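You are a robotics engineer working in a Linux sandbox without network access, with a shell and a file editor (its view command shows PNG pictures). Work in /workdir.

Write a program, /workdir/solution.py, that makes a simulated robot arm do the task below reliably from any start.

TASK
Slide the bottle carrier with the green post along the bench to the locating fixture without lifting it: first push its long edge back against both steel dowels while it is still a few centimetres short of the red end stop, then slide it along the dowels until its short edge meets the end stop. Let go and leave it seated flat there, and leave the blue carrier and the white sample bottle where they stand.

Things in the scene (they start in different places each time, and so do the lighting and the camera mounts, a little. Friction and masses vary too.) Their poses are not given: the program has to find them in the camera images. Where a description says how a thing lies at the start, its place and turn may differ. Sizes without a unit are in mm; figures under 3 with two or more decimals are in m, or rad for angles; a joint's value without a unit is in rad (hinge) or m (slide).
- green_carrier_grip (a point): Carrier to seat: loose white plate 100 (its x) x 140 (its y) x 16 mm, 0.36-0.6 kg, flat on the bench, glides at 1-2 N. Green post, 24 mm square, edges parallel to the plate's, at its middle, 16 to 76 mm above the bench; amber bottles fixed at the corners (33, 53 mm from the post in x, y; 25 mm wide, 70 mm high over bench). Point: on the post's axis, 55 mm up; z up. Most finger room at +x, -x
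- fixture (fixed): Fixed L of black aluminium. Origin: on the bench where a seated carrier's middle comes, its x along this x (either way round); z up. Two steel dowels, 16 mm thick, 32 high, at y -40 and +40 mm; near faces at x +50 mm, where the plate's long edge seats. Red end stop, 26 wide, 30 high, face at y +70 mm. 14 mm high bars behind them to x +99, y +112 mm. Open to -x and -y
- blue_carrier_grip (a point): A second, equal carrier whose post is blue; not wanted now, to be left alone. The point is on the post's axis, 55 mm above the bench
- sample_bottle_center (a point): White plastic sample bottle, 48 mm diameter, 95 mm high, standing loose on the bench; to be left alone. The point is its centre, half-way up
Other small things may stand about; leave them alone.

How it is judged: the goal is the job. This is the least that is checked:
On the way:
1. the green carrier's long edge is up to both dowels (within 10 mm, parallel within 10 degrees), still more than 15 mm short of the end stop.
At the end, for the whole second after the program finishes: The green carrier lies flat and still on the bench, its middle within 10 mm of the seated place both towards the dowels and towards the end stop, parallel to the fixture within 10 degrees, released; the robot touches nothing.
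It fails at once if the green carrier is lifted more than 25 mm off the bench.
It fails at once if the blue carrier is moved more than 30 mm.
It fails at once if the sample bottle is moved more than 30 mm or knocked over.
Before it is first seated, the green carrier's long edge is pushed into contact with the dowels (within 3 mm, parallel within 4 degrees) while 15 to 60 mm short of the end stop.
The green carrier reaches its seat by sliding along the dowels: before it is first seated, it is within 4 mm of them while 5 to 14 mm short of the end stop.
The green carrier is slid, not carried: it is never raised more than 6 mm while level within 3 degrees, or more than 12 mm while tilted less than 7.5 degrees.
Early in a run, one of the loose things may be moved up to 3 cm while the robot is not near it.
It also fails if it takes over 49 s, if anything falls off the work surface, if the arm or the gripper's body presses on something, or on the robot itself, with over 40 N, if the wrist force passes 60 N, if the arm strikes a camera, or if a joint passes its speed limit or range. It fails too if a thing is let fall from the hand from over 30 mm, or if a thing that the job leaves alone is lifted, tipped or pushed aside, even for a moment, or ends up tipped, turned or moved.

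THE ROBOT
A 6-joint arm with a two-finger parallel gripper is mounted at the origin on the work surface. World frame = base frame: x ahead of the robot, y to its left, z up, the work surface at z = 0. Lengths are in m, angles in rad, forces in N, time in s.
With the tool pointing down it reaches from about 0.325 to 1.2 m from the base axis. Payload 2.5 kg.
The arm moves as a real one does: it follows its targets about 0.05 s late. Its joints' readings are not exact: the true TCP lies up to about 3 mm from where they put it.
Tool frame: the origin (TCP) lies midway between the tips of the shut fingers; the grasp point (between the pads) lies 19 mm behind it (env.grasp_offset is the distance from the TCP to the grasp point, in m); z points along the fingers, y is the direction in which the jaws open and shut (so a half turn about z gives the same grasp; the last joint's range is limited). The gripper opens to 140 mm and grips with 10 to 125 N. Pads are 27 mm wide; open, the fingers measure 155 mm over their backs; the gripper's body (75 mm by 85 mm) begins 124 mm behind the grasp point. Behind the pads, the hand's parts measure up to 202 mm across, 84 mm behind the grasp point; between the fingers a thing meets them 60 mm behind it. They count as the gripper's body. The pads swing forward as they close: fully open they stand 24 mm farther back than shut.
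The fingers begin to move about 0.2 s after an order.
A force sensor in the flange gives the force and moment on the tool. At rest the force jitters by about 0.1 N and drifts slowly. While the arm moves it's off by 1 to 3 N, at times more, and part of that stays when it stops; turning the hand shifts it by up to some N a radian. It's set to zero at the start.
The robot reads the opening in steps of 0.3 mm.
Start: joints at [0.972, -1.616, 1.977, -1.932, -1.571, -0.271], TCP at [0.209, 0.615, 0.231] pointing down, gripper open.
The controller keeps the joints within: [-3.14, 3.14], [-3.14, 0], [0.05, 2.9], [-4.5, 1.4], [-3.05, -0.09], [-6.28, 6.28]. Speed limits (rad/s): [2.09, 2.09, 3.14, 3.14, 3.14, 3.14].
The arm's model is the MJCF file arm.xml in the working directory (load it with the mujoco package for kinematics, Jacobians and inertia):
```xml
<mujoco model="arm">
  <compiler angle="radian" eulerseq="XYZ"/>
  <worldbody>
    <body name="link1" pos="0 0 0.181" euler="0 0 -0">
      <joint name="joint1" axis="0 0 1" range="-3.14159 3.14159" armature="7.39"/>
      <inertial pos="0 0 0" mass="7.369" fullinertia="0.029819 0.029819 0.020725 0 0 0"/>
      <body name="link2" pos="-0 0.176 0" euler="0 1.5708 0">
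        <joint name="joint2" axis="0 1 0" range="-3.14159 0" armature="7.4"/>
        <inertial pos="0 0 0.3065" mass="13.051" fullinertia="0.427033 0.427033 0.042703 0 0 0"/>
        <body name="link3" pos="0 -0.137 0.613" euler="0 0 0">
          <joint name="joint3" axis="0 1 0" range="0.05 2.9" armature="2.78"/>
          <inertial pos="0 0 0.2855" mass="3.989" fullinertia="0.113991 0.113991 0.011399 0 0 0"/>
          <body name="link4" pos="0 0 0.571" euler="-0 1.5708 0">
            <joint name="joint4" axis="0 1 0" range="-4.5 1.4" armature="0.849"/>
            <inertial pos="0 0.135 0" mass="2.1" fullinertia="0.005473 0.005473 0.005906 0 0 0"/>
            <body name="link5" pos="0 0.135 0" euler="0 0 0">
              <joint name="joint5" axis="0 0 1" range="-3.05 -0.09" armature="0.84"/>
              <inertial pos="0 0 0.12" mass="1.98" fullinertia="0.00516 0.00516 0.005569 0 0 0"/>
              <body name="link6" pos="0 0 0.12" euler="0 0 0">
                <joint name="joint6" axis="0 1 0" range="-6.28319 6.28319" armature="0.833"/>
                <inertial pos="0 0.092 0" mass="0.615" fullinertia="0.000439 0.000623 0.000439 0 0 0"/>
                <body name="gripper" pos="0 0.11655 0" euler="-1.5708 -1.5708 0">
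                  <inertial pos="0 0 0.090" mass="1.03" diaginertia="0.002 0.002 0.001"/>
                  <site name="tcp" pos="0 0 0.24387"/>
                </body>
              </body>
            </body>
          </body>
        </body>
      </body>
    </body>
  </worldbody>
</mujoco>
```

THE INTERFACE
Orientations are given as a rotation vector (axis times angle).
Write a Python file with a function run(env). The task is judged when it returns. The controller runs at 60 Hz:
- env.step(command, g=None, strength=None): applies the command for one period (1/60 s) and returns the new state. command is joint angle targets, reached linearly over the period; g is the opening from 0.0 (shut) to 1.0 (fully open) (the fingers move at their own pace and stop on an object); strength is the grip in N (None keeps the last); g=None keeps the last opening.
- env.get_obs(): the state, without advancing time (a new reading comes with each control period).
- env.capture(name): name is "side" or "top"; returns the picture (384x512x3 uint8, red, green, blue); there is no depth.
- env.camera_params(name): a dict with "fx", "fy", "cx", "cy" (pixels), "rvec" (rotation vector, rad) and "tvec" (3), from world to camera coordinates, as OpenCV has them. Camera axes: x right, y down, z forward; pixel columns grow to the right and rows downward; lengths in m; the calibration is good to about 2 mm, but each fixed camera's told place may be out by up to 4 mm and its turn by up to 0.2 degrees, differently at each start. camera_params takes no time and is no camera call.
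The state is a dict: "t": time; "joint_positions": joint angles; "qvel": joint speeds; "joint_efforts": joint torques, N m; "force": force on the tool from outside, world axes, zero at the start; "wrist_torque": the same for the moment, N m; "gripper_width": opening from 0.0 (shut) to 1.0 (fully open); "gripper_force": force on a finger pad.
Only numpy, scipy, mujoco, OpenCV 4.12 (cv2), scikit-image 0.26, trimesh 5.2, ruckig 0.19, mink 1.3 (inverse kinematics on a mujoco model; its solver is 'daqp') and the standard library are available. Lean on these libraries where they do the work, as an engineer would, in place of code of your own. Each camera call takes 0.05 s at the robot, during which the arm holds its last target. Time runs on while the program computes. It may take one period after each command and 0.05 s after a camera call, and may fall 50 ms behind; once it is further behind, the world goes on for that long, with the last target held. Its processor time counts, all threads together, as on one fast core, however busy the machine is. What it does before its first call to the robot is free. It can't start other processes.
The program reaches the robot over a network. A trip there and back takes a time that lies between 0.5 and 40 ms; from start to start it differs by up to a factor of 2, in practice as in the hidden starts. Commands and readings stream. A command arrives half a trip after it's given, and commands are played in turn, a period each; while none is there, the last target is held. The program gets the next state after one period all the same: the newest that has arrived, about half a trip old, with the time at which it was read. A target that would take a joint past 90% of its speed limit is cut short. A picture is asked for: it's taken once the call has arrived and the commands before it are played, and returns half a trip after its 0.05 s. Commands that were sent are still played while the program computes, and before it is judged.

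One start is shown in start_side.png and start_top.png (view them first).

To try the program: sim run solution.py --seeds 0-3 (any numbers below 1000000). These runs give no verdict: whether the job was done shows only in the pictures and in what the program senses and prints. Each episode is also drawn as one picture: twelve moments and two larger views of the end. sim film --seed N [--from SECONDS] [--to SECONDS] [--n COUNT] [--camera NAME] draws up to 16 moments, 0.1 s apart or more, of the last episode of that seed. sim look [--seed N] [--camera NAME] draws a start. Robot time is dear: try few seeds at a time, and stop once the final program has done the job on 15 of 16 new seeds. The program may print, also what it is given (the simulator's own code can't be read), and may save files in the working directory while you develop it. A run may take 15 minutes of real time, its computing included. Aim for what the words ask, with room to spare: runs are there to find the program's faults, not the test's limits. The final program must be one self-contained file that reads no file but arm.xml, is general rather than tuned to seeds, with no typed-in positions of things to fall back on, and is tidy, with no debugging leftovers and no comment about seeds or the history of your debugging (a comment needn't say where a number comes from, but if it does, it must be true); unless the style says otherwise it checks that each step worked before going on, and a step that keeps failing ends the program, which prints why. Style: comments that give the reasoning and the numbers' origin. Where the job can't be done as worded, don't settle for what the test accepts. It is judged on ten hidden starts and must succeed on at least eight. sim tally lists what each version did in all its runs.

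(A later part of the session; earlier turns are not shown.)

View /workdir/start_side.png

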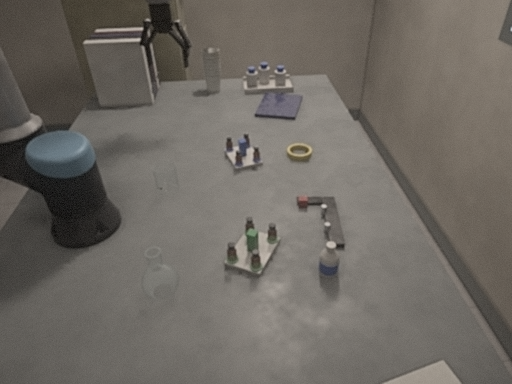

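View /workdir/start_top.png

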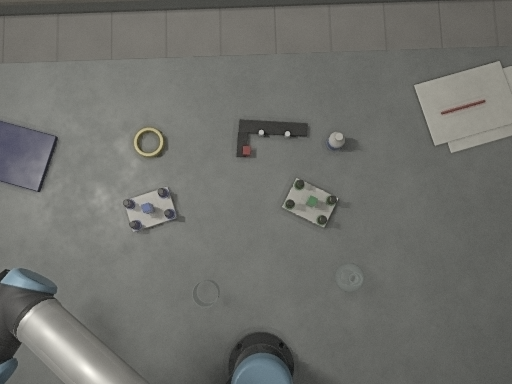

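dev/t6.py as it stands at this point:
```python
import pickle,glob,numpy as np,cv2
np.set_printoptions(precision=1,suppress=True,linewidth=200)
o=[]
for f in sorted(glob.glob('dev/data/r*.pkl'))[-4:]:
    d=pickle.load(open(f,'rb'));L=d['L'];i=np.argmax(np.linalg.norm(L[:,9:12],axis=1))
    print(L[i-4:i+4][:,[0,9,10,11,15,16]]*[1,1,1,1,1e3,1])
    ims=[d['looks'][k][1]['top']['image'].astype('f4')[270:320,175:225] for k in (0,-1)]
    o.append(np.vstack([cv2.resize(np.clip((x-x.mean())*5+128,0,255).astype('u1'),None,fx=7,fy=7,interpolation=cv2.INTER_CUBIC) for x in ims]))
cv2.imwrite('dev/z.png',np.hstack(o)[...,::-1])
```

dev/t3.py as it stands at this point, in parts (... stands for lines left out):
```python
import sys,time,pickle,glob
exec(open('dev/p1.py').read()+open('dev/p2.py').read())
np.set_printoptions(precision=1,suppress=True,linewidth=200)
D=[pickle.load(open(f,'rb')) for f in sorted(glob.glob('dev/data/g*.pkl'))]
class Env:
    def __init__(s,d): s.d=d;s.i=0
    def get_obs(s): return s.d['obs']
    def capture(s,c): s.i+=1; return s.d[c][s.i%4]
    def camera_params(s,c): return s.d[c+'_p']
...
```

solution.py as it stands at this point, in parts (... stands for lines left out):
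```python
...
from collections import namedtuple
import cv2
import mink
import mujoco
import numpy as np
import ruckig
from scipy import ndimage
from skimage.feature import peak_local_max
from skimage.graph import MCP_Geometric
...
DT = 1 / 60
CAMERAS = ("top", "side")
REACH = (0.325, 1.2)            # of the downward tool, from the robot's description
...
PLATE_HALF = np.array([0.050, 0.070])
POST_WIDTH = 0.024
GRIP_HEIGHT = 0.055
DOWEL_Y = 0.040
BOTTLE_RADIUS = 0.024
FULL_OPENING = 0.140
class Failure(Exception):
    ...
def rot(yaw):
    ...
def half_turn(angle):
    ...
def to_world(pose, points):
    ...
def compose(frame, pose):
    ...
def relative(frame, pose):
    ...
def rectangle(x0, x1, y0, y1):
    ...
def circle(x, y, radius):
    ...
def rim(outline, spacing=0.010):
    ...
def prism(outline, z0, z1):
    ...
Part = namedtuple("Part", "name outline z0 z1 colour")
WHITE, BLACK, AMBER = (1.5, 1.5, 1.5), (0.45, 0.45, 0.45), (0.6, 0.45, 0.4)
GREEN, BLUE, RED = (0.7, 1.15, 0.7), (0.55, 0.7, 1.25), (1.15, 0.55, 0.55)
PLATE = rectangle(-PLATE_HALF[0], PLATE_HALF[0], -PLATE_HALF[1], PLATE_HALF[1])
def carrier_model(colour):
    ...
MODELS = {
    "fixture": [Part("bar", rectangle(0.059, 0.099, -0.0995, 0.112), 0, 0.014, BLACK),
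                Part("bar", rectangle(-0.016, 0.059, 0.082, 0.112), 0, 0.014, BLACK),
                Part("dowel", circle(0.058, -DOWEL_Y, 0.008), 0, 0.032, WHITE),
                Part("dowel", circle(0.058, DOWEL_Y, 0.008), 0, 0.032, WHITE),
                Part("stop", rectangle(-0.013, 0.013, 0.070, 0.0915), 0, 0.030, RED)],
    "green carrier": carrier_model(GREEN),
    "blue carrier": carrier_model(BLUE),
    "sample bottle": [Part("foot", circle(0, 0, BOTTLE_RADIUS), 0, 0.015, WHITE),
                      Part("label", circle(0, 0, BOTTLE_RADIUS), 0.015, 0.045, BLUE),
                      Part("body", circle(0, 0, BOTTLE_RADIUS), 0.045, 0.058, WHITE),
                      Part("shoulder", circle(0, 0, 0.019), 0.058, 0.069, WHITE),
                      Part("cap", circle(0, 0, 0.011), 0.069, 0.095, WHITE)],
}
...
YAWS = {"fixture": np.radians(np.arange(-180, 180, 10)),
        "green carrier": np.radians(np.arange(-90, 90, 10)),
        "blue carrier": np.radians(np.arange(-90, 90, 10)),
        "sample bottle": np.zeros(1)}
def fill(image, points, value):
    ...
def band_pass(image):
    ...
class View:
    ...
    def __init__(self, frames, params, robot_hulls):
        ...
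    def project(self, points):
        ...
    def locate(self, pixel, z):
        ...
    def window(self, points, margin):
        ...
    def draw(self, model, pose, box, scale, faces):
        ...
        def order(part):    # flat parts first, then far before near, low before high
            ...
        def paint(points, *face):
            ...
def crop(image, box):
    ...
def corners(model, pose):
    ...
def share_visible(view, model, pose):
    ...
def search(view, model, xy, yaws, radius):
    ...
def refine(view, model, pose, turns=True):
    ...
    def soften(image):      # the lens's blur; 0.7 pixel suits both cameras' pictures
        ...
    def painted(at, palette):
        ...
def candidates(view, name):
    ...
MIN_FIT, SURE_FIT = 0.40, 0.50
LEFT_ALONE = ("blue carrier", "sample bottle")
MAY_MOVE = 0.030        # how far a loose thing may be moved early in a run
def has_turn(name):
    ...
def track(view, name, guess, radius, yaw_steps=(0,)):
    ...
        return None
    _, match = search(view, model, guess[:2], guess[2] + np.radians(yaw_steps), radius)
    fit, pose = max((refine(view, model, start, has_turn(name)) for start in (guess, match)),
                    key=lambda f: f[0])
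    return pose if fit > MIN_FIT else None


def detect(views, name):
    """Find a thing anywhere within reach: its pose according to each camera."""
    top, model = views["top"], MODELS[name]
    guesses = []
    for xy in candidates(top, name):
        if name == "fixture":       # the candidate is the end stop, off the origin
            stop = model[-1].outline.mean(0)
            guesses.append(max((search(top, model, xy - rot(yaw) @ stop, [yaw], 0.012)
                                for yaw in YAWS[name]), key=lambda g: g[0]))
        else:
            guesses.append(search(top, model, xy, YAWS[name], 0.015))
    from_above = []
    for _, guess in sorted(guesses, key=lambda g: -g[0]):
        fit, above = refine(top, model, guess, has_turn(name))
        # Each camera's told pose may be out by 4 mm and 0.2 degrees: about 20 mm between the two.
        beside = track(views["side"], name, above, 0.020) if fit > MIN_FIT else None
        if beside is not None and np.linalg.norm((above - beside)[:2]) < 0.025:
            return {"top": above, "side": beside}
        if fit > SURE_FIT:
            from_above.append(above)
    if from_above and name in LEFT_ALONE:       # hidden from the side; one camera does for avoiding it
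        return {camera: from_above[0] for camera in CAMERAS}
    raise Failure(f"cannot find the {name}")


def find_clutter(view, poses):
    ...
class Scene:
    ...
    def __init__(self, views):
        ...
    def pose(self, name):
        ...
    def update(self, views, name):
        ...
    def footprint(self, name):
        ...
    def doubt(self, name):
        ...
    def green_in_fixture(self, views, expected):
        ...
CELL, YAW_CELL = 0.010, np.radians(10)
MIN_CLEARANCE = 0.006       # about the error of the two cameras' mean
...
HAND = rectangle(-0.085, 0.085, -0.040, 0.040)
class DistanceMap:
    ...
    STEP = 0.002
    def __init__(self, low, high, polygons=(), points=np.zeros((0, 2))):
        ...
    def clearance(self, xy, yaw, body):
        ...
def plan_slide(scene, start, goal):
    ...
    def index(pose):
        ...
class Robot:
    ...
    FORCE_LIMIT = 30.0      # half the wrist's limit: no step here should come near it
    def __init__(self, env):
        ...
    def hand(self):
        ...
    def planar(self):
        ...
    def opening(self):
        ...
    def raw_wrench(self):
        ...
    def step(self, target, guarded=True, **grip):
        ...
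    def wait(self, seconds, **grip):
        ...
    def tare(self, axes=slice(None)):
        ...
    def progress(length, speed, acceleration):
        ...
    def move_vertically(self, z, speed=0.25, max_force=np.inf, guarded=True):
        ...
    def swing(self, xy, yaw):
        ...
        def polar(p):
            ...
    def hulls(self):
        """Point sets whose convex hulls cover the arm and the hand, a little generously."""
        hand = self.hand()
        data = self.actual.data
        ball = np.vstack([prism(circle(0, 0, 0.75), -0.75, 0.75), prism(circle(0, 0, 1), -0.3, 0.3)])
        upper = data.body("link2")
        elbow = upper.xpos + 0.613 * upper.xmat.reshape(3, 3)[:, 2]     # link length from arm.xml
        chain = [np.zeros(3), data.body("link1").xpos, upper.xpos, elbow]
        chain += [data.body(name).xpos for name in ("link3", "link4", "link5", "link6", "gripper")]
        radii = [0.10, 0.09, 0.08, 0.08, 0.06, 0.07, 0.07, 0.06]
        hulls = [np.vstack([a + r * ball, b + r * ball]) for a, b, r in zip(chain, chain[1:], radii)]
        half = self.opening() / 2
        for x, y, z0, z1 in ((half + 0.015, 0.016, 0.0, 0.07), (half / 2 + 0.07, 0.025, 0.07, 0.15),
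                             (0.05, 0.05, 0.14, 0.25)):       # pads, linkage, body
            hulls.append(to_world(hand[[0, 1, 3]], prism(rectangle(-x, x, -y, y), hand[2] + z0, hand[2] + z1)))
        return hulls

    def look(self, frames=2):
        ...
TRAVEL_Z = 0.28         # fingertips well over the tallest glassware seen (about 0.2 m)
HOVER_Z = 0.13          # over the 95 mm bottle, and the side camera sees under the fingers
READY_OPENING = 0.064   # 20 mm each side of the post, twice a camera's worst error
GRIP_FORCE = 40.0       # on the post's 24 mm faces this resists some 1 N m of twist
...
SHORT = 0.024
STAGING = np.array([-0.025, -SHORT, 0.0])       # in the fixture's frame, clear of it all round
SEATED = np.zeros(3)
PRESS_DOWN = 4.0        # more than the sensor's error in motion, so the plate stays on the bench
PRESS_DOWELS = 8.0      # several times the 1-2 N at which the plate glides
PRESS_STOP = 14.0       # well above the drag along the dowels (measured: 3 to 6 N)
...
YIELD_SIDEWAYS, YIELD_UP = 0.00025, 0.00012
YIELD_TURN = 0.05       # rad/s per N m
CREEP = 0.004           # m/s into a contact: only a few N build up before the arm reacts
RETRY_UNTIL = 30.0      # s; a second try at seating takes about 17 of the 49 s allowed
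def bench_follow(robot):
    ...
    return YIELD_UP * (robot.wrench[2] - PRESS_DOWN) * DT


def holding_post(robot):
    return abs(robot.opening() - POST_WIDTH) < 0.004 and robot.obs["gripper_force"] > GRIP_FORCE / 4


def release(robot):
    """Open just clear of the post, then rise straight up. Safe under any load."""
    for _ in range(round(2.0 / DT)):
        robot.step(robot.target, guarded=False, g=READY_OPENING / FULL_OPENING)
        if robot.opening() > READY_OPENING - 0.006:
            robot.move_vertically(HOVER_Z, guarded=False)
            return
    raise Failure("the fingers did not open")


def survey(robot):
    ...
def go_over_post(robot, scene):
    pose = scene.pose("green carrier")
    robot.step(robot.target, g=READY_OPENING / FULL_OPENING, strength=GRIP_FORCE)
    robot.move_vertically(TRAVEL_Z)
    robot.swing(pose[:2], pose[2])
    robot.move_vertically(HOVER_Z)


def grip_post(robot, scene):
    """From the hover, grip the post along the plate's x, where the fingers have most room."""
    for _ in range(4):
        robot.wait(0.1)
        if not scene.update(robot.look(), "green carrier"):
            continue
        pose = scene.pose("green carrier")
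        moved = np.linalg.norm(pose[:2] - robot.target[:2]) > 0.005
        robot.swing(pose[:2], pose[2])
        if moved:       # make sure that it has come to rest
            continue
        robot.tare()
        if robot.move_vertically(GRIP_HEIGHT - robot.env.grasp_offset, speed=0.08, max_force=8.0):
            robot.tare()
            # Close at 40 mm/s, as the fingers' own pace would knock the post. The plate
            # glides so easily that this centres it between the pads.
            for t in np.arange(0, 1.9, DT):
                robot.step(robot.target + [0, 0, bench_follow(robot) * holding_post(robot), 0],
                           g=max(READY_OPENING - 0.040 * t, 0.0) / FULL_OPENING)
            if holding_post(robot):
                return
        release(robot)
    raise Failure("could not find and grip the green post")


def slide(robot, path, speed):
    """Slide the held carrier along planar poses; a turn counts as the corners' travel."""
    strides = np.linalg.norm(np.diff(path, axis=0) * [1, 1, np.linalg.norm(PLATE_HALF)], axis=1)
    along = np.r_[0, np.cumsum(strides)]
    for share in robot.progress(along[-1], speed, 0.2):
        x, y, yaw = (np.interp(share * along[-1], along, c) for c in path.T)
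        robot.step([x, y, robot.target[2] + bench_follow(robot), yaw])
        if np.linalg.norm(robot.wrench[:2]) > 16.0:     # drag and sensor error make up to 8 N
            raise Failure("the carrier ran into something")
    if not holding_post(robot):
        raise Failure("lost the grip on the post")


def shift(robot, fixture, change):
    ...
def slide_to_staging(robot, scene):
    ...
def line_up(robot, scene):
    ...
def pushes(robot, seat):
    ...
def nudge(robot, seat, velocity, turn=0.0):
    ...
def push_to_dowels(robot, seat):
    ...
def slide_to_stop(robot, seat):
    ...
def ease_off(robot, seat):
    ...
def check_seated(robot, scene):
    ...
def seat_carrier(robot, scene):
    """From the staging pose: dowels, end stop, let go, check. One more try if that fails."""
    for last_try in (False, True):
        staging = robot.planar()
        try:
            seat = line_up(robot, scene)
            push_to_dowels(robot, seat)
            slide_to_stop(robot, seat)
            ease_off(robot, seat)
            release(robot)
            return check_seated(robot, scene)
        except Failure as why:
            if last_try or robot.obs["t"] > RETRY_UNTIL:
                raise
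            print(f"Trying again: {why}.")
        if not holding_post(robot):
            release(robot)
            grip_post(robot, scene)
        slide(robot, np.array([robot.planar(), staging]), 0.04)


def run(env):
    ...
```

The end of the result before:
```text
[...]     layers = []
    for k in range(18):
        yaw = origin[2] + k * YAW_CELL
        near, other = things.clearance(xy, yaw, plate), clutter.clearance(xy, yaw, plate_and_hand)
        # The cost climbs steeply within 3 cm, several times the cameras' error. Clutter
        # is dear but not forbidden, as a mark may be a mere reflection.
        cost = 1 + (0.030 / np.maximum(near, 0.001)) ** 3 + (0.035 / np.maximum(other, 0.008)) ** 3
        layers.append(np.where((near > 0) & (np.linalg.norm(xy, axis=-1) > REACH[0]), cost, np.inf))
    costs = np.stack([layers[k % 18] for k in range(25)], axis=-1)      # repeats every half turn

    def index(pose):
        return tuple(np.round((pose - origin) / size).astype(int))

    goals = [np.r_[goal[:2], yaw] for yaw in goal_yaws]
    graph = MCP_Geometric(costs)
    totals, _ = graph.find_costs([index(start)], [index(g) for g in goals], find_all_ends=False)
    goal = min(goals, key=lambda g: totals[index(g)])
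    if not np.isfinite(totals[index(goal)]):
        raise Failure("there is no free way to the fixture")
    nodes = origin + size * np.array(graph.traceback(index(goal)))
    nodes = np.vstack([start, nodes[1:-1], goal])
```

```bash
cd /workdir; python3 - <<'E'
import pickle,glob,numpy as np
np.set_printoptions(precision=1,suppress=True,linewidth=200)
d=pickle.load(open(sorted(glob.glob('dev/data/r*.pkl'))[-2],'rb'));L=d['L'];i=np.argmax(np.linalg.norm(L[:,9:12],axis=1))
print(L[i-12:i+20:4][:,[0,9,10,11,15,16]]*[1,1,1,1,1e3,1])
s=open('solution.py').read()
def rep(a,b):
    global s
    assert s.count(a)==1,a
    s=s.replace(a,b)
rep('''def detect(views, name):''','''def right_colour(view, name, pose):
    """The fit ignores colour, and only their posts' colours tell the two carriers apart."""
    if "carrier" not in name:
        return True
    _, green, blue = crop(view.image, view.window(np.array([[*pose[:2], 0.076]]), 1)).mean(axis=(0, 1))
    return (green > blue) == (name == "green carrier")


def detect(views, name):''')
rep('''        # Each camera's told pose may''','''        if fit < MIN_FIT or not right_colour(top, name, above):
            continue
        # Each camera's told pose may''')
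rep(", above, 0.020) if fit > MIN_FIT else None",", above, 0.020)")
rep('''def grip_post(robot, scene):
    """From the hover, grip the post along the plate's x, where the fingers have most room."""
''','''def grip_post(robot, scene, offset=(0.0, 0.0)):
    """From the hover, grip the post along the plate's x, where the fingers have most room.
    `offset` is the arm's (x, y) of a place less the cameras', where that is known."""
''')
rep('''        pose = scene.pose("green carrier")
        moved =''','''        pose = scene.pose("green carrier") + [*offset, 0]
        moved =''')
rep('''        staging = robot.planar()
        try:
''','''        staging, seat = robot.planar(), scene.pose("fixture")
        try:
''')
rep('''            release(robot)
            grip_post(robot, scene)
''','''            # Against the dowels the plate cannot centre itself, so the hand must come in true.
            release(robot)
            grip_post(robot, scene, (seat - scene.pose("fixture"))[:2])
''')
rep("# drag and sensor error make up to 8 N","# drag and sensor error make some 6 N")
rep('''        radii = [0.10, 0.09, 0.08, 0.08, 0.06, 0.07, 0.07, 0.06]
''','''        radii = [0.10, 0.09, 0.08, 0.08, 0.06, 0.07, 0.07, 0.06]        # judged from the pictures
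''')
rep('''            hulls.append(to_world(hand[[0, 1, 3]], prism(rectangle(-x, x, -y, y), hand[2] + z0, hand[2] + z1)))
''','''            box = prism(rectangle(-x, x, -y, y), hand[2] + z0, hand[2] + z1)
            hulls.append(to_world(hand[[0, 1, 3]], box))
''')
open('solution.py','w').write(s)
E
sed -i "s#exec(open('dev/p1.py').read()+open('dev/p2.py').read())#exec(open('solution.py').read())#" dev/t3.py; OMP_NUM_THREADS=1 python3 dev/t3.py | wc -l
k=check_seated; cat solution.py > dev/inj_$k.py; cat >> dev/inj_$k.py <<E

_f=$k;_n=[]
def $k(*a):
    r=_f(*a)
    if not _n: _n.append(1); raise Failure('injected')
    return r
E
sed 's/TRUTH=True/TRUTH=False/' dev/h.py >> dev/inj_$k.py; sim run dev/inj_$k.py --seeds 0; sed -n '/^class Robot/,$p' solution.py
```

```text
[[ 29.6   0.2   0.2  -0.1  31.    0. ]
 [ 29.7   0.1   0.1   0.1  28.3   0. ]
 [ 29.8 -10.4   1.9  10.6  25.6   5.2]
 [ 29.8 -20.7   2.5  23.5  23.6  19.4]
 [ 29.9 -17.2   2.4  16.5  22.9  38.4]
 [ 30.  -14.8   2.2  12.9  22.9  38.5]
 [ 30.  -13.5   1.6  10.6  22.9  38.6]
 [ 30.1 -12.4   1.4   9.   22.9  38.6]]
12
seed 0: ran (43.78 s, 1.62 s of it while the program computed)
  peaks (forces smoothed over 0.04 s; joint_speed as a share of its limit): {'wrist_N': 17.38, 'joint_speed': 0.42}
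  printed:
      update t=6.4 green carrier True [  2.81 -16.52  -0.  ]
       staging seen [-23.58 -23.34   0.77] vis [0.0, 0.71]
       push_to_dowels [  0.1  -24.02  -0.82] [6.39 1.2 ]
       slide_to_stop [ 0.45  0.16 -0.84] [ 7.89 12.63]
       travel along dowels 24.2
    Trying again: injected.
       staging seen [-23.37 -23.01   0.42] vis [0.0, 0.71]
       push_to_dowels [  0.37 -23.85  -0.65] [6.46 1.34]
       slide_to_stop [ 0.65  0.23 -0.68] [ 7.92 12.63]
       travel along dowels 24.1
    Seated: seen -0.1, -0.5 mm and -0.4 deg from the seat.
      done t=42.5 grip_p@5.8 slide_@11.3 plan_s@11.7 line_u@15.2 push_t@16.4 slide_@19.6 ease_o@22.9 releas@23.7 releas@25.8 grip_p@25.8 line_u@31.7 push_t@32.8 slide_@36.2 ease_o@39.6 releas@40.4
seed 0 drawn, picture: /workdir/pics/film_25_0.png
1 run
class Robot:
    """Moves the downward-pointing hand and reads its senses."""
    FORCE_LIMIT = 30.0      # half the wrist's limit: no step here should come near it

    def __init__(self, env):
        self.env = env
        model = mujoco.MjModel.from_xml_path("arm.xml")
        self.solver, self.actual = mink.Configuration(model), mink.Configuration(model)
        self.task = mink.FrameTask("tcp", "site", position_cost=1.0, orientation_cost=1.0)
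        self.limits = [mink.ConfigurationLimit(model)]
        self.obs = env.get_obs()
        self.solver.update(self.obs["joint_positions"])
        self.target = self.hand()
        self.zero = np.zeros(6)
        self.wrench = np.zeros(6)       # filtered force and moment, less the zero

    def hand(self):
        """The hand pose according to the joint readings."""
        self.actual.update(self.obs["joint_positions"])
        site = self.actual.data.site("tcp")
        return np.r_[site.xpos, np.arctan2(site.xmat[4], site.xmat[1])]

    def planar(self):
        """The commanded planar pose of the hand, and so of a carrier that it holds."""
        return self.target[[0, 1, 3]]

    def opening(self):
        return self.obs["gripper_width"] * FULL_OPENING

    def raw_wrench(self):
        return np.r_[self.obs["force"], self.obs["wrist_torque"]]

    def step(self, target, guarded=True, **grip):
        """Command a hand pose for one period."""
        self.target = np.array(target, float)
        c, s = np.cos(target[3]), np.sin(target[3])
        turn = mink.SO3.from_matrix(np.array([[-s, c, 0], [c, s, 0], [0, 0, -1]]))
        self.task.set_target(mink.SE3.from_rotation_and_translation(turn, self.target[:3]))
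        for _ in range(2):
            speed = mink.solve_ik(self.solver, [self.task], DT, "daqp", 1e-8, limits=self.limits)
            self.solver.integrate_inplace(speed, DT)
        self.obs = self.env.step(self.solver.q, **grip)
        self.wrench += 0.4 * (self.raw_wrench() - self.zero - self.wrench)
        if guarded and np.linalg.norm(self.wrench[:3]) > self.FORCE_LIMIT:
            raise Failure(f"unexpected force {self.wrench[:3].round(1)} N")

    def wait(self, seconds, **grip):
        for _ in range(round(seconds / DT)):
            self.step(self.target, **grip)

    def tare(self, axes=slice(None)):
        """Let the hand come to rest, then zero the force sensor (or some of its six axes)."""
        self.wait(0.15)
        readings = []
        for _ in range(10):
            self.step(self.target)
            readings.append(self.raw_wrench())
        self.zero[axes], self.wrench[axes] = np.mean(readings, axis=0)[axes], 0.0

    @staticmethod
    def progress(length, speed, acceleration):
        """Shares of a way done at each period, with limited speed, acceleration and jerk."""
        request, profile = ruckig.InputParameter(1), ruckig.Trajectory(1)
        length = max(length, 1e-6)
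        request.target_position = [length]
        request.max_velocity, request.max_acceleration = [speed], [acceleration]
        request.max_jerk = [6 * acceleration]
        ruckig.Ruckig(1).calculate(request, profile)
        times = np.minimum(np.arange(DT, profile.duration + DT, DT), profile.duration)
        return [profile.at_time(t)[0][0] / length for t in times]

    def move_vertically(self, z, speed=0.25, max_force=np.inf, guarded=True):
        """Go to height z; stops and returns False if the fingers meet something."""
        start = self.target
        for share in self.progress(abs(z - start[2]), speed, 0.8):
            self.step(start + share * np.array([0, 0, z - start[2], 0]), guarded)
            if np.linalg.norm(self.wrench[:3]) > max_force:
                return False
        return True

    def swing(self, xy, yaw):
        """Go level to xy in an arc about the base, which keeps the hand within reach,
        and turn the jaws to yaw, whichever way round is nearer."""
        def polar(p):
            return np.array([np.hypot(*p[:2]), np.arctan2(p[1], p[0]), p[2], p[3]])

        start = polar(self.target)
        change = polar(np.r_[xy, start[2], start[3] + half_turn(yaw - start[3])]) - start
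        # At most 0.45 m/s, and 1.8 rad/s (60 % of its limit) in the last joint.
        length = max(np.hypot(change[0], change[1] * (start[0] + change[0] / 2)),
                     0.25 * abs(change[3] - change[1]))
        for share in self.progress(length, 0.45, 0.9):
            radius, bearing, z, turn = start + share * change
            self.step([radius * np.cos(bearing), radius * np.sin(bearing), z, turn])

    def hulls(self):
        """Point sets whose convex hulls cover the arm and the hand, a little generously."""
        hand = self.hand()
        data = self.actual.data
        ball = np.vstack([prism(circle(0, 0, 0.75), -0.75, 0.75), prism(circle(0, 0, 1), -0.3, 0.3)])
        upper = data.body("link2")
        elbow = upper.xpos + 0.613 * upper.xmat.reshape(3, 3)[:, 2]     # link length from arm.xml
        chain = [np.zeros(3), data.body("link1").xpos, upper.xpos, elbow]
        chain += [data.body(name).xpos for name in ("link3", "link4", "link5", "link6", "gripper")]
        radii = [0.10, 0.09, 0.08, 0.08, 0.06, 0.07, 0.07, 0.06]        # judged from the pictures
        hulls = [np.vstack([a + r * ball, b + r * ball]) for a, b, r in zip(chain, chain[1:], radii)]
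        half = self.opening() / 2
        for x, y, z0, z1 in ((half + 0.015, 0.016, 0.0, 0.07), (half / 2 + 0.07, 0.025, 0.07, 0.15),
                             (0.05, 0.05, 0.14, 0.25)):       # pads, linkage, body
            box = prism(rectangle(-x, x, -y, y), hand[2] + z0, hand[2] + z1)
            hulls.append(to_world(hand[[0, 1, 3]], box))
        return hulls

    def look(self, frames=2):
        """Both cameras' views, each the mean of a few pictures to lessen the noise."""
        hulls = self.hulls()
        return {c: View([self.env.capture(c) for _ in range(frames)], self.env.camera_params(c), hulls)
                for c in CAMERAS}


# ---------------------------------------------------------------- the job

TRAVEL_Z = 0.28         # fingertips well over the tallest glassware seen (about 0.2 m)
HOVER_Z = 0.13          # over the 95 mm bottle, and the side camera sees under the fingers
READY_OPENING = 0.064   # 20 mm each side of the post, twice a camera's worst error
GRIP_FORCE = 40.0       # on the post's 24 mm faces this resists some 1 N m of twist

# The plate's 140 mm edge covers the dowel at y +40 only when at most 30 mm short of the
# end stop, and it has to be more than 15 mm short: aim between the two.
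SHORT = 0.024
STAGING = np.array([-0.025, -SHORT, 0.0])       # in the fixture's frame, clear of it all round
SEATED = np.zeros(3)

PRESS_DOWN = 4.0        # more than the sensor's error in motion, so the plate stays on the bench
PRESS_DOWELS = 8.0      # several times the 1-2 N at which the plate glides
PRESS_STOP = 14.0       # well above the drag along the dowels (measured: 3 to 6 N)
# Speed per newton of force error (m/s/N). Contact is stiff and the arm about 0.1 s late:
# with some three times these gains the force rings at 3 Hz.
YIELD_SIDEWAYS, YIELD_UP = 0.00025, 0.00012
YIELD_TURN = 0.05       # rad/s per N m
CREEP = 0.004           # m/s into a contact: only a few N build up before the arm reacts
RETRY_UNTIL = 30.0      # s; a second try at seating takes about 17 of the 49 s allowed


def bench_follow(robot):
    """Change of height for this period that keeps the plate lightly on the bench."""
    return YIELD_UP * (robot.wrench[2] - PRESS_DOWN) * DT


def holding_post(robot):
    return abs(robot.opening() - POST_WIDTH) < 0.004 and robot.obs["gripper_force"] > GRIP_FORCE / 4


def release(robot):
    """Open just clear of the post, then rise straight up. Safe under any load."""
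    for _ in range(round(2.0 / DT)):
        robot.step(robot.target, guarded=False, g=READY_OPENING / FULL_OPENING)
        if robot.opening() > READY_OPENING - 0.006:
            robot.move_vertically(HOVER_Z, guarded=False)
            return
    raise Failure("the fingers did not open")


def survey(robot):
    """Find everything from the start pose, where the arm hides nothing that matters."""
    for last_try in (False, False, True):
        try:
            return Scene(robot.look(3))
        except Failure:
            if last_try:
                raise


def go_over_post(robot, scene):
    pose = scene.pose("green carrier")
    robot.step(robot.target, g=READY_OPENING / FULL_OPENING, strength=GRIP_FORCE)
    robot.move_vertically(TRAVEL_Z)
    robot.swing(pose[:2], pose[2])
    robot.move_vertically(HOVER_Z)


def grip_post(robot, scene, offset=(0.0, 0.0)):
    """From the hover, grip the post along the plate's x, where the fingers have most room.
    `offset` is the arm's (x, y) of a place less the cameras', where that is known."""
    for _ in range(4):
        robot.wait(0.1)
        if not scene.update(robot.look(), "green carrier"):
            continue
        pose = scene.pose("green carrier") + [*offset, 0]
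        moved = np.linalg.norm(pose[:2] - robot.target[:2]) > 0.005
        robot.swing(pose[:2], pose[2])
        if moved:       # make sure that it has come to rest
            continue
        robot.tare()
        if robot.move_vertically(GRIP_HEIGHT - robot.env.grasp_offset, speed=0.08, max_force=8.0):
            robot.tare()
            # Close at 40 mm/s, as the fingers' own pace would knock the post. The plate
            # glides so easily that this centres it between the pads.
            for t in np.arange(0, 1.9, DT):
                robot.step(robot.target + [0, 0, bench_follow(robot) * holding_post(robot), 0],
                           g=max(READY_OPENING - 0.040 * t, 0.0) / FULL_OPENING)
            if holding_post(robot):
                return
        release(robot)
    raise Failure("could not find and grip the green post")


def slide(robot, path, speed):
    """Slide the held carrier along planar poses; a turn counts as the corners' travel."""
    strides = np.linalg.norm(np.diff(path, axis=0) * [1, 1, np.linalg.norm(PLATE_HALF)], axis=1)
    along = np.r_[0, np.cumsum(strides)]
    for share in robot.progress(along[-1], speed, 0.2):
        x, y, yaw = (np.interp(share * along[-1], along, c) for c in path.T)
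        robot.step([x, y, robot.target[2] + bench_follow(robot), yaw])
        if np.linalg.norm(robot.wrench[:2]) > 16.0:     # drag and sensor error make some 6 N
            raise Failure("the carrier ran into something")
    if not holding_post(robot):
        raise Failure("lost the grip on the post")


def shift(robot, fixture, change):
    """Slide straight by a small (x, y, yaw) along the fixture's axes."""
    start = robot.planar()
    slide(robot, np.array([start, start + np.r_[rot(fixture[2]) @ change[:2], change[2]]]), 0.04)


def slide_to_staging(robot, scene):
    """Slide round whatever is in the way, to just in front of the dowels."""
    views = robot.look()
    for name in LEFT_ALONE:
        if not scene.update(views, name):
            scene.doubt(name)
    slide(robot, plan_slide(scene, robot.planar(), compose(scene.pose("fixture"), STAGING)), 0.10)


def line_up(robot, scene):
    """Measure the held carrier against the fixture and correct it.

    Returns the hand's planar pose at which the carrier would be seated, which is free of
    the cameras' and the joints' offsets and of the post's place between the pads.
    """
    fixture = scene.pose("fixture")
    for _ in range(4):
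        robot.wait(0.15)
        seen = scene.green_in_fixture(robot.look(3), STAGING)
        if seen is None:
            continue
        error = STAGING - seen
        shift(robot, fixture, error)
        if np.all(np.abs(error) < [0.004, 0.004, np.radians(2)]):   # larger moves are checked again
            return np.r_[robot.planar()[:2] - rot(fixture[2]) @ STAGING[:2], fixture[2]]
    raise Failure("could not line the carrier up in front of the dowels")


def pushes(robot, seat):
    """How hard the hand pushes (towards the dowels, towards the end stop)."""
    return -robot.wrench[:2] @ rot(seat[2])


def nudge(robot, seat, velocity, turn=0.0):
    """Move for one period along the fixture's axes, staying on the bench."""
    robot.step(robot.target + np.r_[rot(seat[2]) @ velocity * DT, bench_follow(robot), turn * DT])


def push_to_dowels(robot, seat):
    """Push the long edge back until both dowels bear on it."""
    shift(robot, seat, np.array([-0.005 - STAGING[0], 0, 0]))     # 5 mm are left for feeling
    robot.tare([0, 1, 5])       # turning the hand has shifted the sensor by some N
    touched, steady = False, 0.0
    for _ in range(round(6.0 / DT)):
        place, push = relative(seat, robot.planar()), pushes(robot, seat)
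        if place[0] > 0.008 or abs(place[2]) > np.radians(4):
            break
        # About the point midway between the dowels, one dowel alone gives a moment of
        # push x 40 mm; yielding to it turns the edge until the two share the load.
        lever = place[:2] - [PLATE_HALF[0], 0]
        moment = robot.wrench[5] - lever[0] * push[1] + lever[1] * push[0]
        bearing = push[0] > 0.75 * PRESS_DOWELS
        steady = steady + DT if bearing and abs(moment) < 0.5 * DOWEL_Y * push[0] else 0.0
        if steady > 0.3:
            return
        touched = touched or push[0] > PRESS_DOWELS / 3
        towards = YIELD_SIDEWAYS * (PRESS_DOWELS - push[0]) if touched else CREEP
        turn = YIELD_TURN * moment if push[0] > PRESS_DOWELS / 2 else 0.0
        nudge(robot, seat, np.array([towards - turn * lever[1], turn * lever[0]]), turn)
    raise Failure("the carrier did not come to bear on both dowels")


def slide_to_stop(robot, seat):
    """Slide along the dowels, pressing on them all the way, until the end stop bears."""
    steady = 0.0
    for _ in range(round(7.0 / DT)):
        short, push = -relative(seat, robot.planar())[1], pushes(robot, seat)
        if short < -0.008:
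            break
        steady = steady + DT if push[1] > 0.85 * PRESS_STOP and push[0] > PRESS_DOWELS / 2 else 0.0
        if steady > 0.25:
            if short > 0.006:
                raise Failure(f"the carrier stuck {short * 1e3:.0f} mm short of the end stop")
            return
        touched = push[1] > 0.6 * PRESS_STOP
        free_speed = np.interp(short, [0.003, 0.008], [CREEP, 3 * CREEP])
        along = YIELD_SIDEWAYS * (PRESS_STOP - push[1]) if touched else free_speed
        nudge(robot, seat, np.array([YIELD_SIDEWAYS * (PRESS_DOWELS - push[0]), along]))
    raise Failure("the carrier did not meet the end stop")


def ease_off(robot, seat):
    """Drop the push to about 2 N, so that nothing springs when the fingers open."""
    for _ in range(round(0.8 / DT)):
        nudge(robot, seat, YIELD_SIDEWAYS * np.minimum(2.0 - pushes(robot, seat), 0.0))


def check_seated(robot, scene):
    """The released carrier's pose in the fixture, if it is within half of what is allowed."""
    for _ in range(2):
        robot.wait(0.2)
        seen = scene.green_in_fixture(robot.look(3), SEATED)
        if seen is not None and np.all(np.abs(seen) < [0.005, 0.005, np.radians(5)]):
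            return seen
    raise Failure("the pictures do not show the carrier seated")


def seat_carrier(robot, scene):
    """From the staging pose: dowels, end stop, let go, check. One more try if that fails."""
    for last_try in (False, True):
        staging, seat = robot.planar(), scene.pose("fixture")
        try:
            seat = line_up(robot, scene)
            push_to_dowels(robot, seat)
            slide_to_stop(robot, seat)
            ease_off(robot, seat)
            release(robot)
            return check_seated(robot, scene)
        except Failure as why:
            if last_try or robot.obs["t"] > RETRY_UNTIL:
                raise
            print(f"Trying again: {why}.")
        if not holding_post(robot):
            # Against the dowels the plate cannot centre itself, so the hand must come in true.
            release(robot)
            grip_post(robot, scene, (seat - scene.pose("fixture"))[:2])
        slide(robot, np.array([robot.planar(), staging]), 0.04)


def run(env):
    robot = Robot(env)
    try:
        scene = survey(robot)
        go_over_post(robot, scene)
        grip_post(robot, scene)
        slide_to_staging(robot, scene)
        x, y, yaw = seat_carrier(robot, scene)
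        print(f"Seated: seen {x * 1e3:+.1f}, {y * 1e3:+.1f} mm and {np.degrees(yaw):+.1f} deg from the seat.")
    except Failure as why:
        print(f"Stopped: {why}.")
        if robot.target[2] < HOVER_Z:
            release(robot)
```

```bash
cd /workdir; python3 - <<'E'
s=open('solution.py').read()
def rep(a,b):
    global s
    assert s.count(a)==1,a
    s=s.replace(a,b)
rep('''    def wait(self, seconds, **grip):
        for _ in range(round(seconds / DT)):
            self.step(self.target, **grip)''','''    def wait(self, seconds):
        for _ in range(round(seconds / DT)):
            self.step(self.target)''')
rep('''until the end stop bears."""
    steady = 0.0
''','''until the end stop bears.
    Returns the distance slid."""
    start, steady = robot.hand(), 0.0
''')
rep('''short of the end stop")
            return
''','''short of the end stop")
            return np.linalg.norm((robot.hand() - start)[:2])
''')
rep('''            slide_to_stop(robot, seat)
''','''            slid = slide_to_stop(robot, seat)
''')
rep("            return check_seated(robot, scene)\n","            return slid, check_seated(robot, scene)\n")
rep('''One more try if that fails."""''','''One more try if that fails.
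    Returns the distance slid along the dowels and the carrier's pose in the fixture."""''')
rep('''def run(env):''','''def report(robot, scene, slid, pose):
    """Say how the carrier lies, and whether the things to be left alone still stand as they did."""
    print(f"Seated after {slid * 1e3:.0f} mm along the dowels; seen {pose[0] * 1e3:+.1f}, "
          f"{pose[1] * 1e3:+.1f} mm and {np.degrees(pose[2]):+.1f} degrees from the seat.")
    views = robot.look()
    for name in LEFT_ALONE:
        before = scene.pose(name)
        if scene.update(views, name):
            moved = np.linalg.norm((scene.pose(name) - before)[:2])
            print(f"The {name} is seen {moved * 1e3:.1f} mm from where it stood before the slide.")
        else:
            print(f"The {name} is out of sight.")


def run(env):''')
rep('''        x, y, yaw = seat_carrier(robot, scene)
        print(f"Seated: seen {x * 1e3:+.1f}, {y * 1e3:+.1f} mm and {np.degrees(yaw):+.1f} deg from the seat.")
''','''        report(robot, scene, *seat_carrier(robot, scene))
''')
open('solution.py','w').write(s)
E
sim run solution.py --seeds 1000-1007
```

```text
seed 1000: ran (27.83 s, 1.65 s of it while the program computed)
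  peaks (forces smoothed over 0.04 s; joint_speed as a share of its limit): {'wrist_N': 16.97, 'joint_speed': 0.38}
  printed:
    Seated after 23 mm along the dowels; seen -0.3, -0.8 mm and +0.3 degrees from the seat.
    The blue carrier is seen 0.2 mm from where it stood before the slide.
    The sample bottle is seen 0.3 mm from where it stood before the slide.
seed 1001: ran (28.83 s, 1.96 s of it while the program computed)
  peaks (forces smoothed over 0.04 s; joint_speed as a share of its limit): {'wrist_N': 16.89, 'joint_speed': 0.38}
  printed:
    Seated after 21 mm along the dowels; seen -0.2, -2.0 mm and -0.2 degrees from the seat.
    The blue carrier is seen 0.1 mm from where it stood before the slide.
    The sample bottle is seen 0.1 mm from where it stood before the slide.
seed 1002: ran (29.46 s, 1.58 s of it while the program computed)
  peaks (forces smoothed over 0.04 s; joint_speed as a share of its limit): {'wrist_N': 16.8, 'joint_speed': 0.59}
  printed:
    Seated after 23 mm along the dowels; seen +0.2, -0.8 mm and +0.2 degrees from the seat.
    The blue carrier is seen 0.0 mm from where it stood before the slide.
    The sample bottle is seen 0.1 mm from where it stood before the slide.
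seed 1003: ran (28.47 s, 1.5 s of it while the program computed)
  peaks (forces smoothed over 0.04 s; joint_speed as a share of its limit): {'wrist_N': 16.6, 'joint_speed': 0.42}
  printed:
    Seated after 24 mm along the dowels; seen +0.0, -0.2 mm and -0.3 degrees from the seat.
    The blue carrier is seen 0.2 mm from where it stood before the slide.
    The sample bottle is seen 0.4 mm from where it stood before the slide.
seed 1004: ran (30.52 s, 1.93 s of it while the program computed)
  peaks (forces smoothed over 0.04 s; joint_speed as a share of its limit): {'wrist_N': 16.77, 'joint_speed': 0.36}
  printed:
    Seated after 21 mm along the dowels; seen -0.0, -1.7 mm and -0.2 degrees from the seat.
    The blue carrier is seen 0.1 mm from where it stood before the slide.
    The sample bottle is seen 0.0 mm from where it stood before the slide.
seed 1005: ran (29.5 s, 1.75 s of it while the program computed)
  peaks (forces smoothed over 0.04 s; joint_speed as a share of its limit): {'wrist_N': 16.21, 'joint_speed': 0.33}
  printed:
    Seated after 23 mm along the dowels; seen -0.3, -0.5 mm and +0.0 degrees from the seat.
    The blue carrier is seen 0.0 mm from where it stood before the slide.
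    The sample bottle is seen 0.1 mm from where it stood before the slide.
seed 1006: ran (31.1 s, 1.89 s of it while the program computed)
  peaks (forces smoothed over 0.04 s; joint_speed as a share of its limit): {'wrist_N': 17.95, 'joint_speed': 0.39}
  printed:
    Seated after 22 mm along the dowels; seen +0.6, -0.9 mm and -0.3 degrees from the seat.
    The blue carrier is seen 0.5 mm from where it stood before the slide.
    The sample bottle is seen 0.3 mm from where it stood before the slide.
seed 1007: ran (29.91 s, 1.53 s of it while the program computed)
  peaks (forces smoothed over 0.04 s; joint_speed as a share of its limit): {'wrist_N': 17.01, 'joint_speed': 0.57}
  printed:
    Seated after 24 mm along the dowels; seen +0.1, +0.2 mm and -0.7 degrees from the seat.
    The blue carrier is seen 0.1 mm from where it stood before the slide.
    The sample bottle is seen 0.0 mm from where it stood before the slide.
seed 1000 drawn, picture: /workdir/pics/film_33_1000.png
seed 1001 drawn, picture: /workdir/pics/film_33_1001.png
seed 1002 drawn, picture: /workdir/pics/film_33_1002.png
seed 1003 drawn, picture: /workdir/pics/film_33_1003.png
seed 1004 drawn, picture: /workdir/pics/film_33_1004.png
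seed 1005 drawn, picture: /workdir/pics/film_33_1005.png
seed 1006 drawn, picture: /workdir/pics/film_33_1006.png
seed 1007 drawn, picture: /workdir/pics/film_33_1007.png
8 run
```

```bash
cd /workdir; sim run solution.py --seeds 1008-1015 | grep -v drawn; python3 - <<'E'
import glob,cv2,numpy as np
for k,rng in enumerate((range(1000,1008),range(1008,1016))):
    o=[]
    for s in rng:
        im=cv2.imread(sorted(glob.glob(f'pics/film_*_{s}.png'))[-1])
        a=cv2.resize(im[0:225,0:300],(600,450),interpolation=cv2.INTER_CUBIC)[60:400,100:480];b=im[675:1125,600:1200][60:400,100:480]
        x=np.hstack([a,b]).copy();cv2.putText(x,str(s),(5,20),0,.6,(0,255,255));o.append(x)
    cv2.imwrite(f'dev/fin{k}.png',np.clip(np.vstack([np.hstack(o[i:i+2]) for i in range(0,8,2)])*1.25,0,255).astype('u1'))
E
sim tally
```

View /workdir/dev/fin0.png

View /workdir/dev/fin1.png

```text
seed 1008: ran (27.83 s, 2.02 s of it while the program computed)
  peaks (forces smoothed over 0.04 s; joint_speed as a share of its limit): {'wrist_N': 16.53, 'joint_speed': 0.41}
  printed:
    Seated after 25 mm along the dowels; seen -0.2, -0.6 mm and -0.2 degrees from the seat.
    The blue carrier is seen 0.0 mm from where it stood before the slide.
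    The sample bottle is seen 0.0 mm from where it stood before the slide.
seed 1009: ran (29.08 s, 1.43 s of it while the program computed)
  peaks (forces smoothed over 0.04 s; joint_speed as a share of its limit): {'wrist_N': 16.87, 'joint_speed': 0.45}
  printed:
    Seated after 24 mm along the dowels; seen +0.0, +0.3 mm and -0.0 degrees from the seat.
    The blue carrier is seen 0.0 mm from where it stood before the slide.
    The sample bottle is seen 0.1 mm from where it stood before the slide.
seed 1010: ran (29.48 s, 1.97 s of it while the program computed)
  peaks (forces smoothed over 0.04 s; joint_speed as a share of its limit): {'wrist_N': 16.57, 'joint_speed': 0.59}
  printed:
    Seated after 21 mm along the dowels; seen -0.4, -2.5 mm and -0.3 degrees from the seat.
    The blue carrier is seen 0.1 mm from where it stood before the slide.
    The sample bottle is seen 0.0 mm from where it stood before the slide.
seed 1011: ran (30.12 s, 1.87 s of it while the program computed)
  peaks (forces smoothed over 0.04 s; joint_speed as a share of its limit): {'wrist_N': 16.92, 'joint_speed': 0.42}
  printed:
    Seated after 28 mm along the dowels; seen +0.9, +1.4 mm and -0.2 degrees from the seat.
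    The blue carrier is seen 0.0 mm from where it stood before the slide.
    The sample bottle is seen 0.0 mm from where it stood before the slide.
seed 1012: ran (28.89 s, 1.84 s of it while the program computed)
  peaks (forces smoothed over 0.04 s; joint_speed as a share of its limit): {'wrist_N': 17.12, 'joint_speed': 0.4}
  printed:
    Seated after 25 mm along the dowels; seen -0.2, -0.0 mm and -0.0 degrees from the seat.
    The blue carrier is seen 0.0 mm from where it stood before the slide.
    The sample bottle is seen 0.0 mm from where it stood before the slide.
seed 1013: ran (27.88 s, 1.71 s of it while the program computed)
  peaks (forces smoothed over 0.04 s; joint_speed as a share of its limit): {'wrist_N': 17.01, 'joint_speed': 0.34}
  printed:
    Seated after 24 mm along the dowels; seen +0.7, -0.1 mm and -0.1 degrees from the seat.
    The blue carrier is seen 0.2 mm from where it stood before the slide.
    The sample bottle is seen 0.2 mm from where it stood before the slide.
seed 1014: ran (27.17 s, 1.65 s of it while the program computed)
  peaks (forces smoothed over 0.04 s; joint_speed as a share of its limit): {'wrist_N': 17.2, 'joint_speed': 0.59}
  printed:
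    Seated after 22 mm along the dowels; seen -0.0, -1.5 mm and +0.2 degrees from the seat.
    The blue carrier is seen 0.1 mm from where it stood before the slide.
    The sample bottle is seen 0.0 mm from where it stood before the slide.
seed 1015: ran (29.92 s, 1.51 s of it while the program computed)
  peaks (forces smoothed over 0.04 s; joint_speed as a share of its limit): {'wrist_N': 16.71, 'joint_speed': 0.42}
  printed:
    Seated after 23 mm along the dowels; seen +0.1, -0.3 mm and -0.5 degrees from the seat.
    The blue carrier is seen 0.1 mm from where it stood before the slide.
    The sample bottle is seen 0.1 mm from where it stood before the slide.
8 run
version 1, dev/grab.py: 12 runs, on seeds 0-11; peak wrist force 0 N, highest fall 0 mm, largest shift of a thing to be left alone 0 mm
version 2, dev/try.py: 2 runs, on seeds 0-1; peak wrist force 23 N, highest fall 0 mm, largest shift of a thing to be left alone 0 mm
version 3, dev/try.py: 4 runs, on seeds 4-7; peak wrist force 16 N, highest fall 0 mm, largest shift of a thing to be left alone 0 mm
version 4, dev/try.py: 4 runs, on seeds 12-15; peak wrist force 17 N, highest fall 0 mm, largest shift of a thing to be left alone 0 mm
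version 5, dev/inj_check_seated.py: 1 runs, on seeds 0; peak wrist force 28 N, highest fall 0 mm, largest shift of a thing to be left alone 0 mm
version 6, dev/inj_push_to_dowels.py: 1 runs, on seeds 3; peak wrist force 17 N, highest fall 0 mm, largest shift of a thing to be left alone 0 mm
version 7, dev/inj_check_seated.py: 1 runs, on seeds 0; peak wrist force 17 N, highest fall 0 mm, largest shift of a thing to be left alone 0 mm
version 8, solution.py as it stands: 16 runs, on seeds 1000-1015; peak wrist force 18 N, highest fall 0 mm, largest shift of a thing to be left alone 0 mm
```

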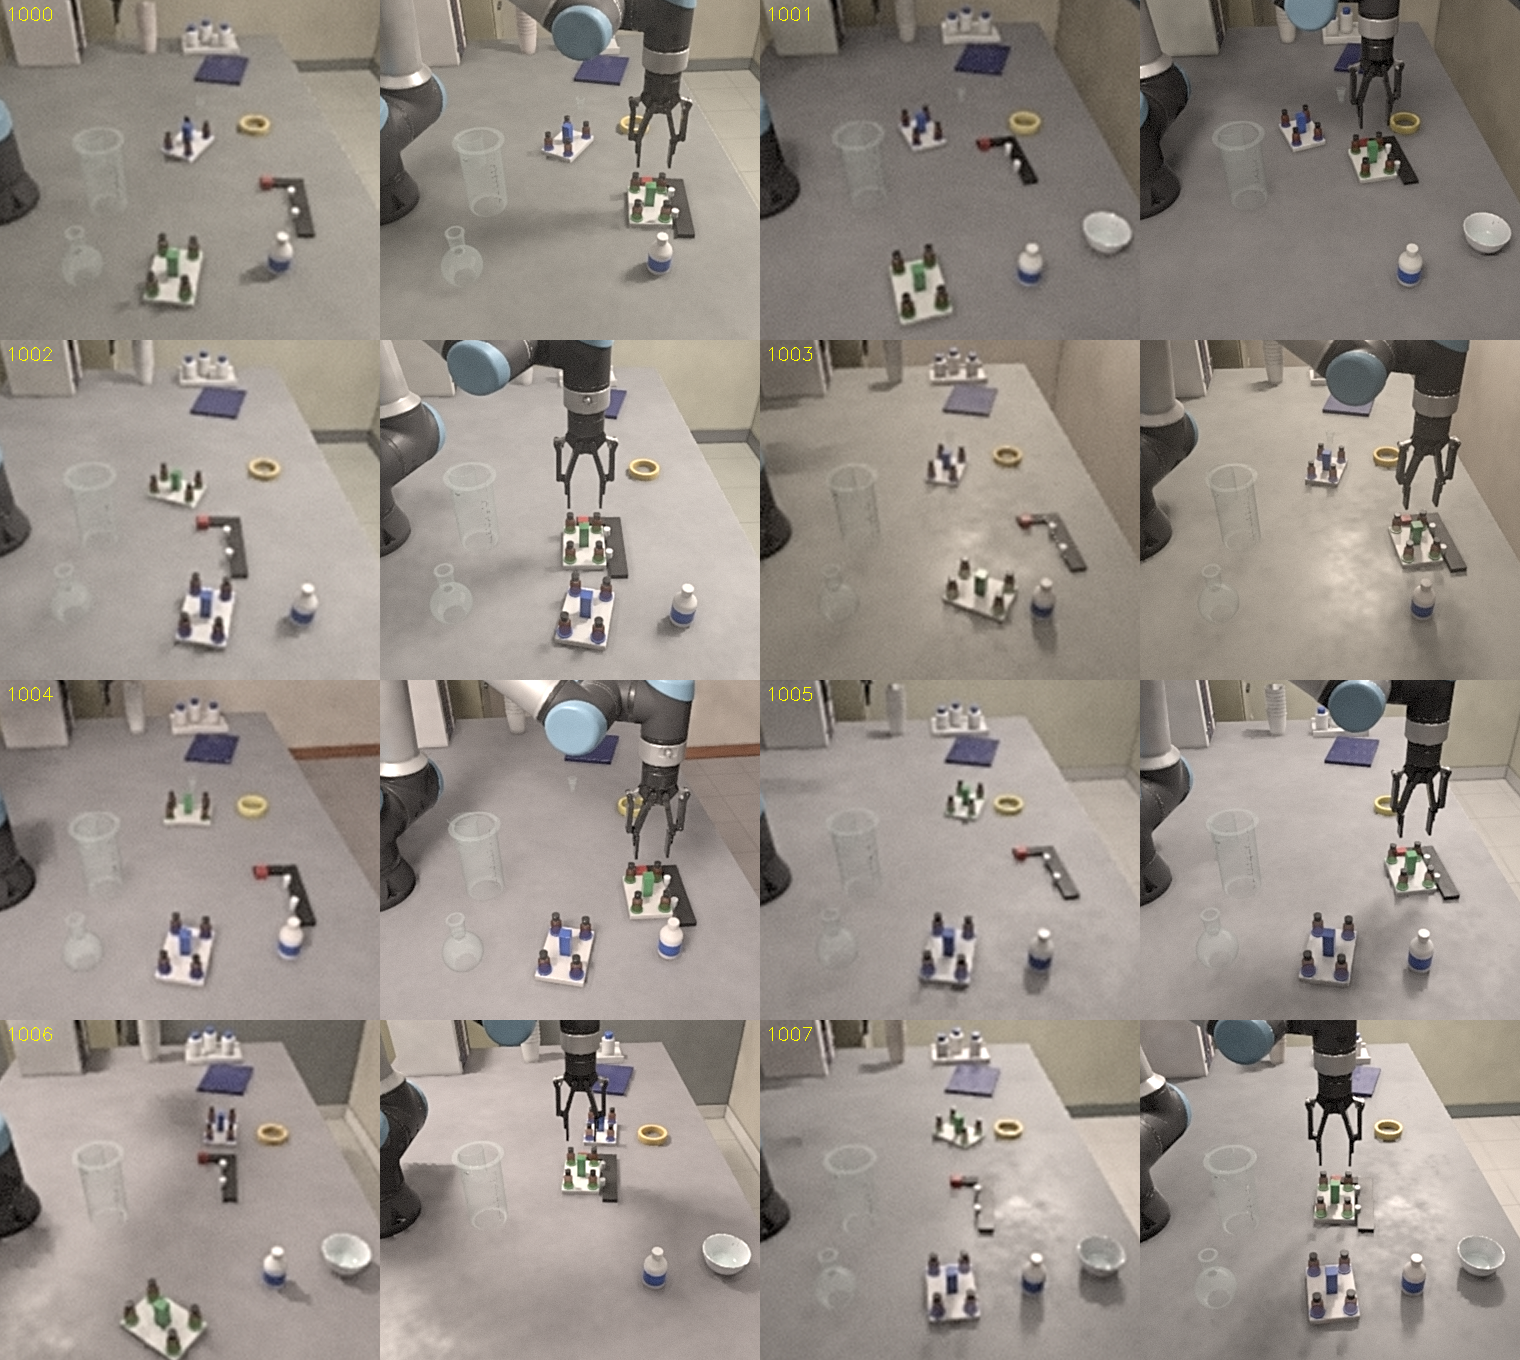

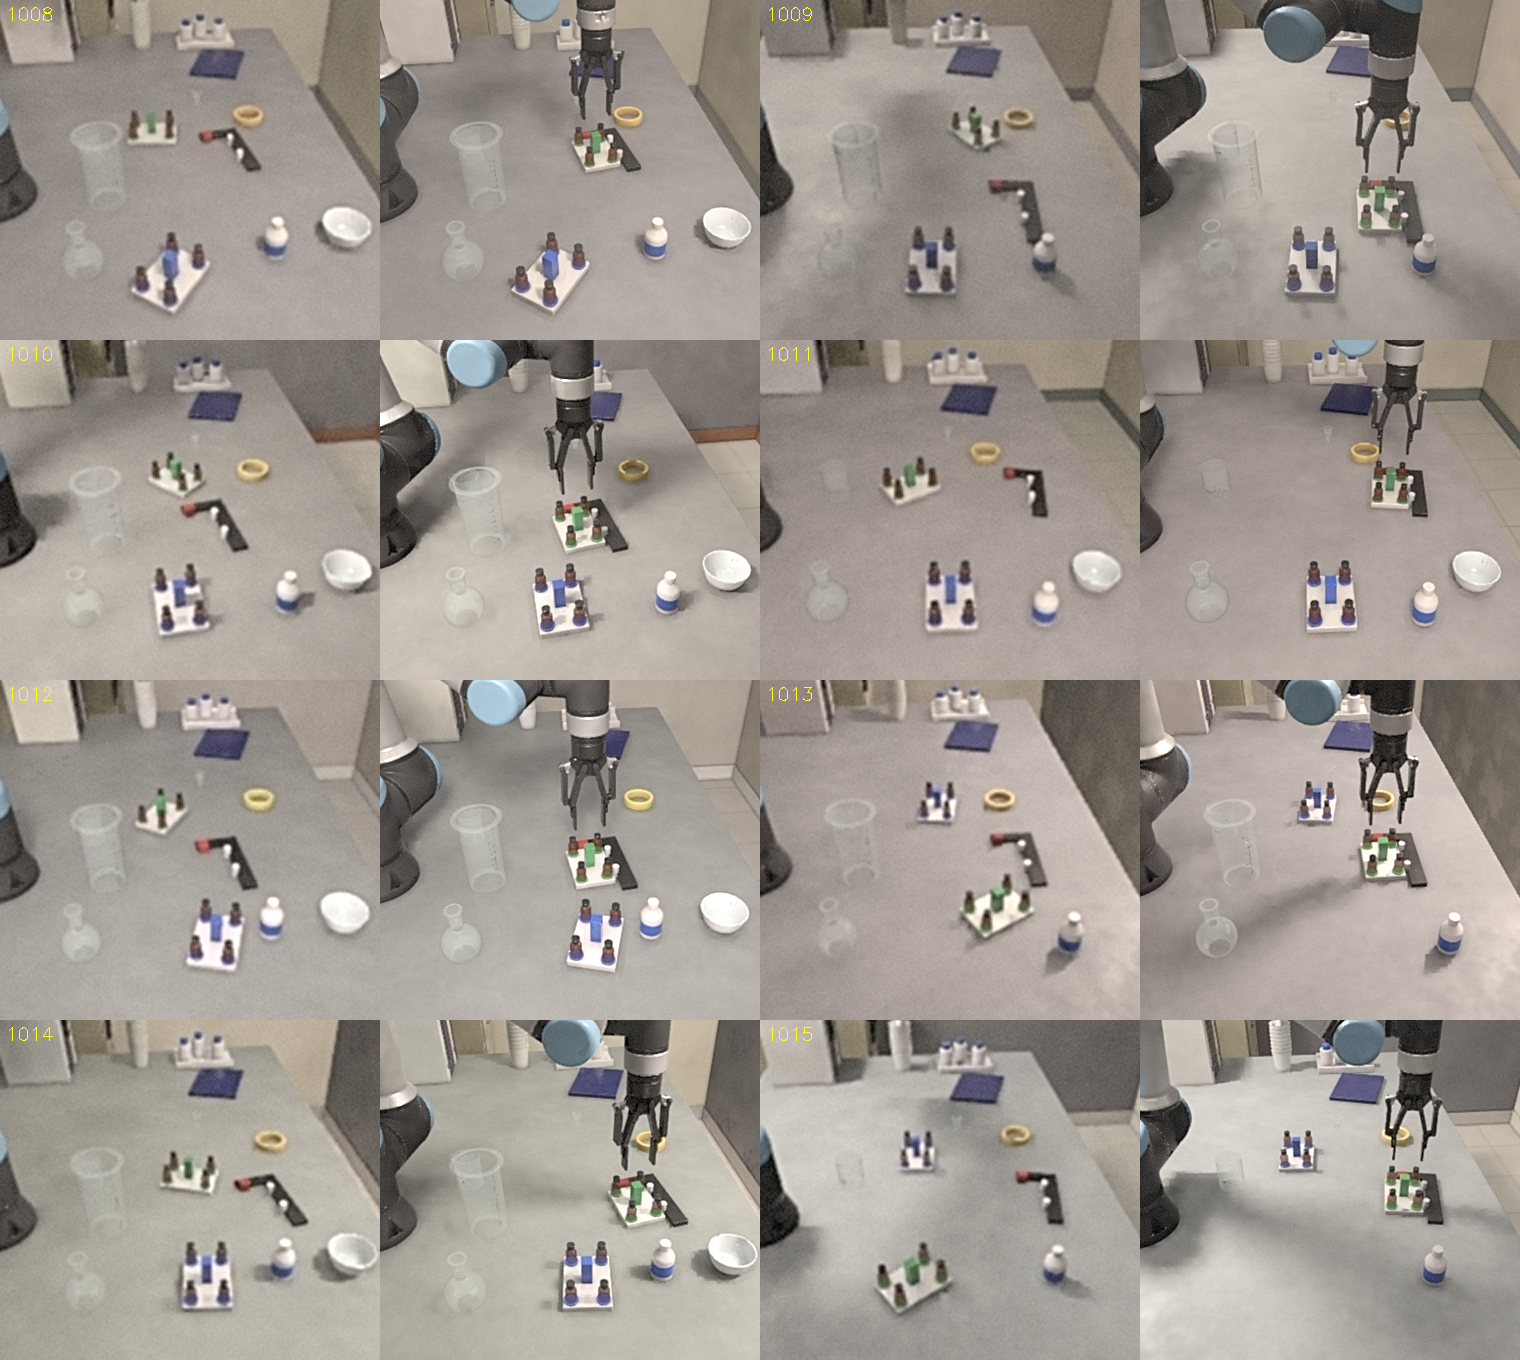

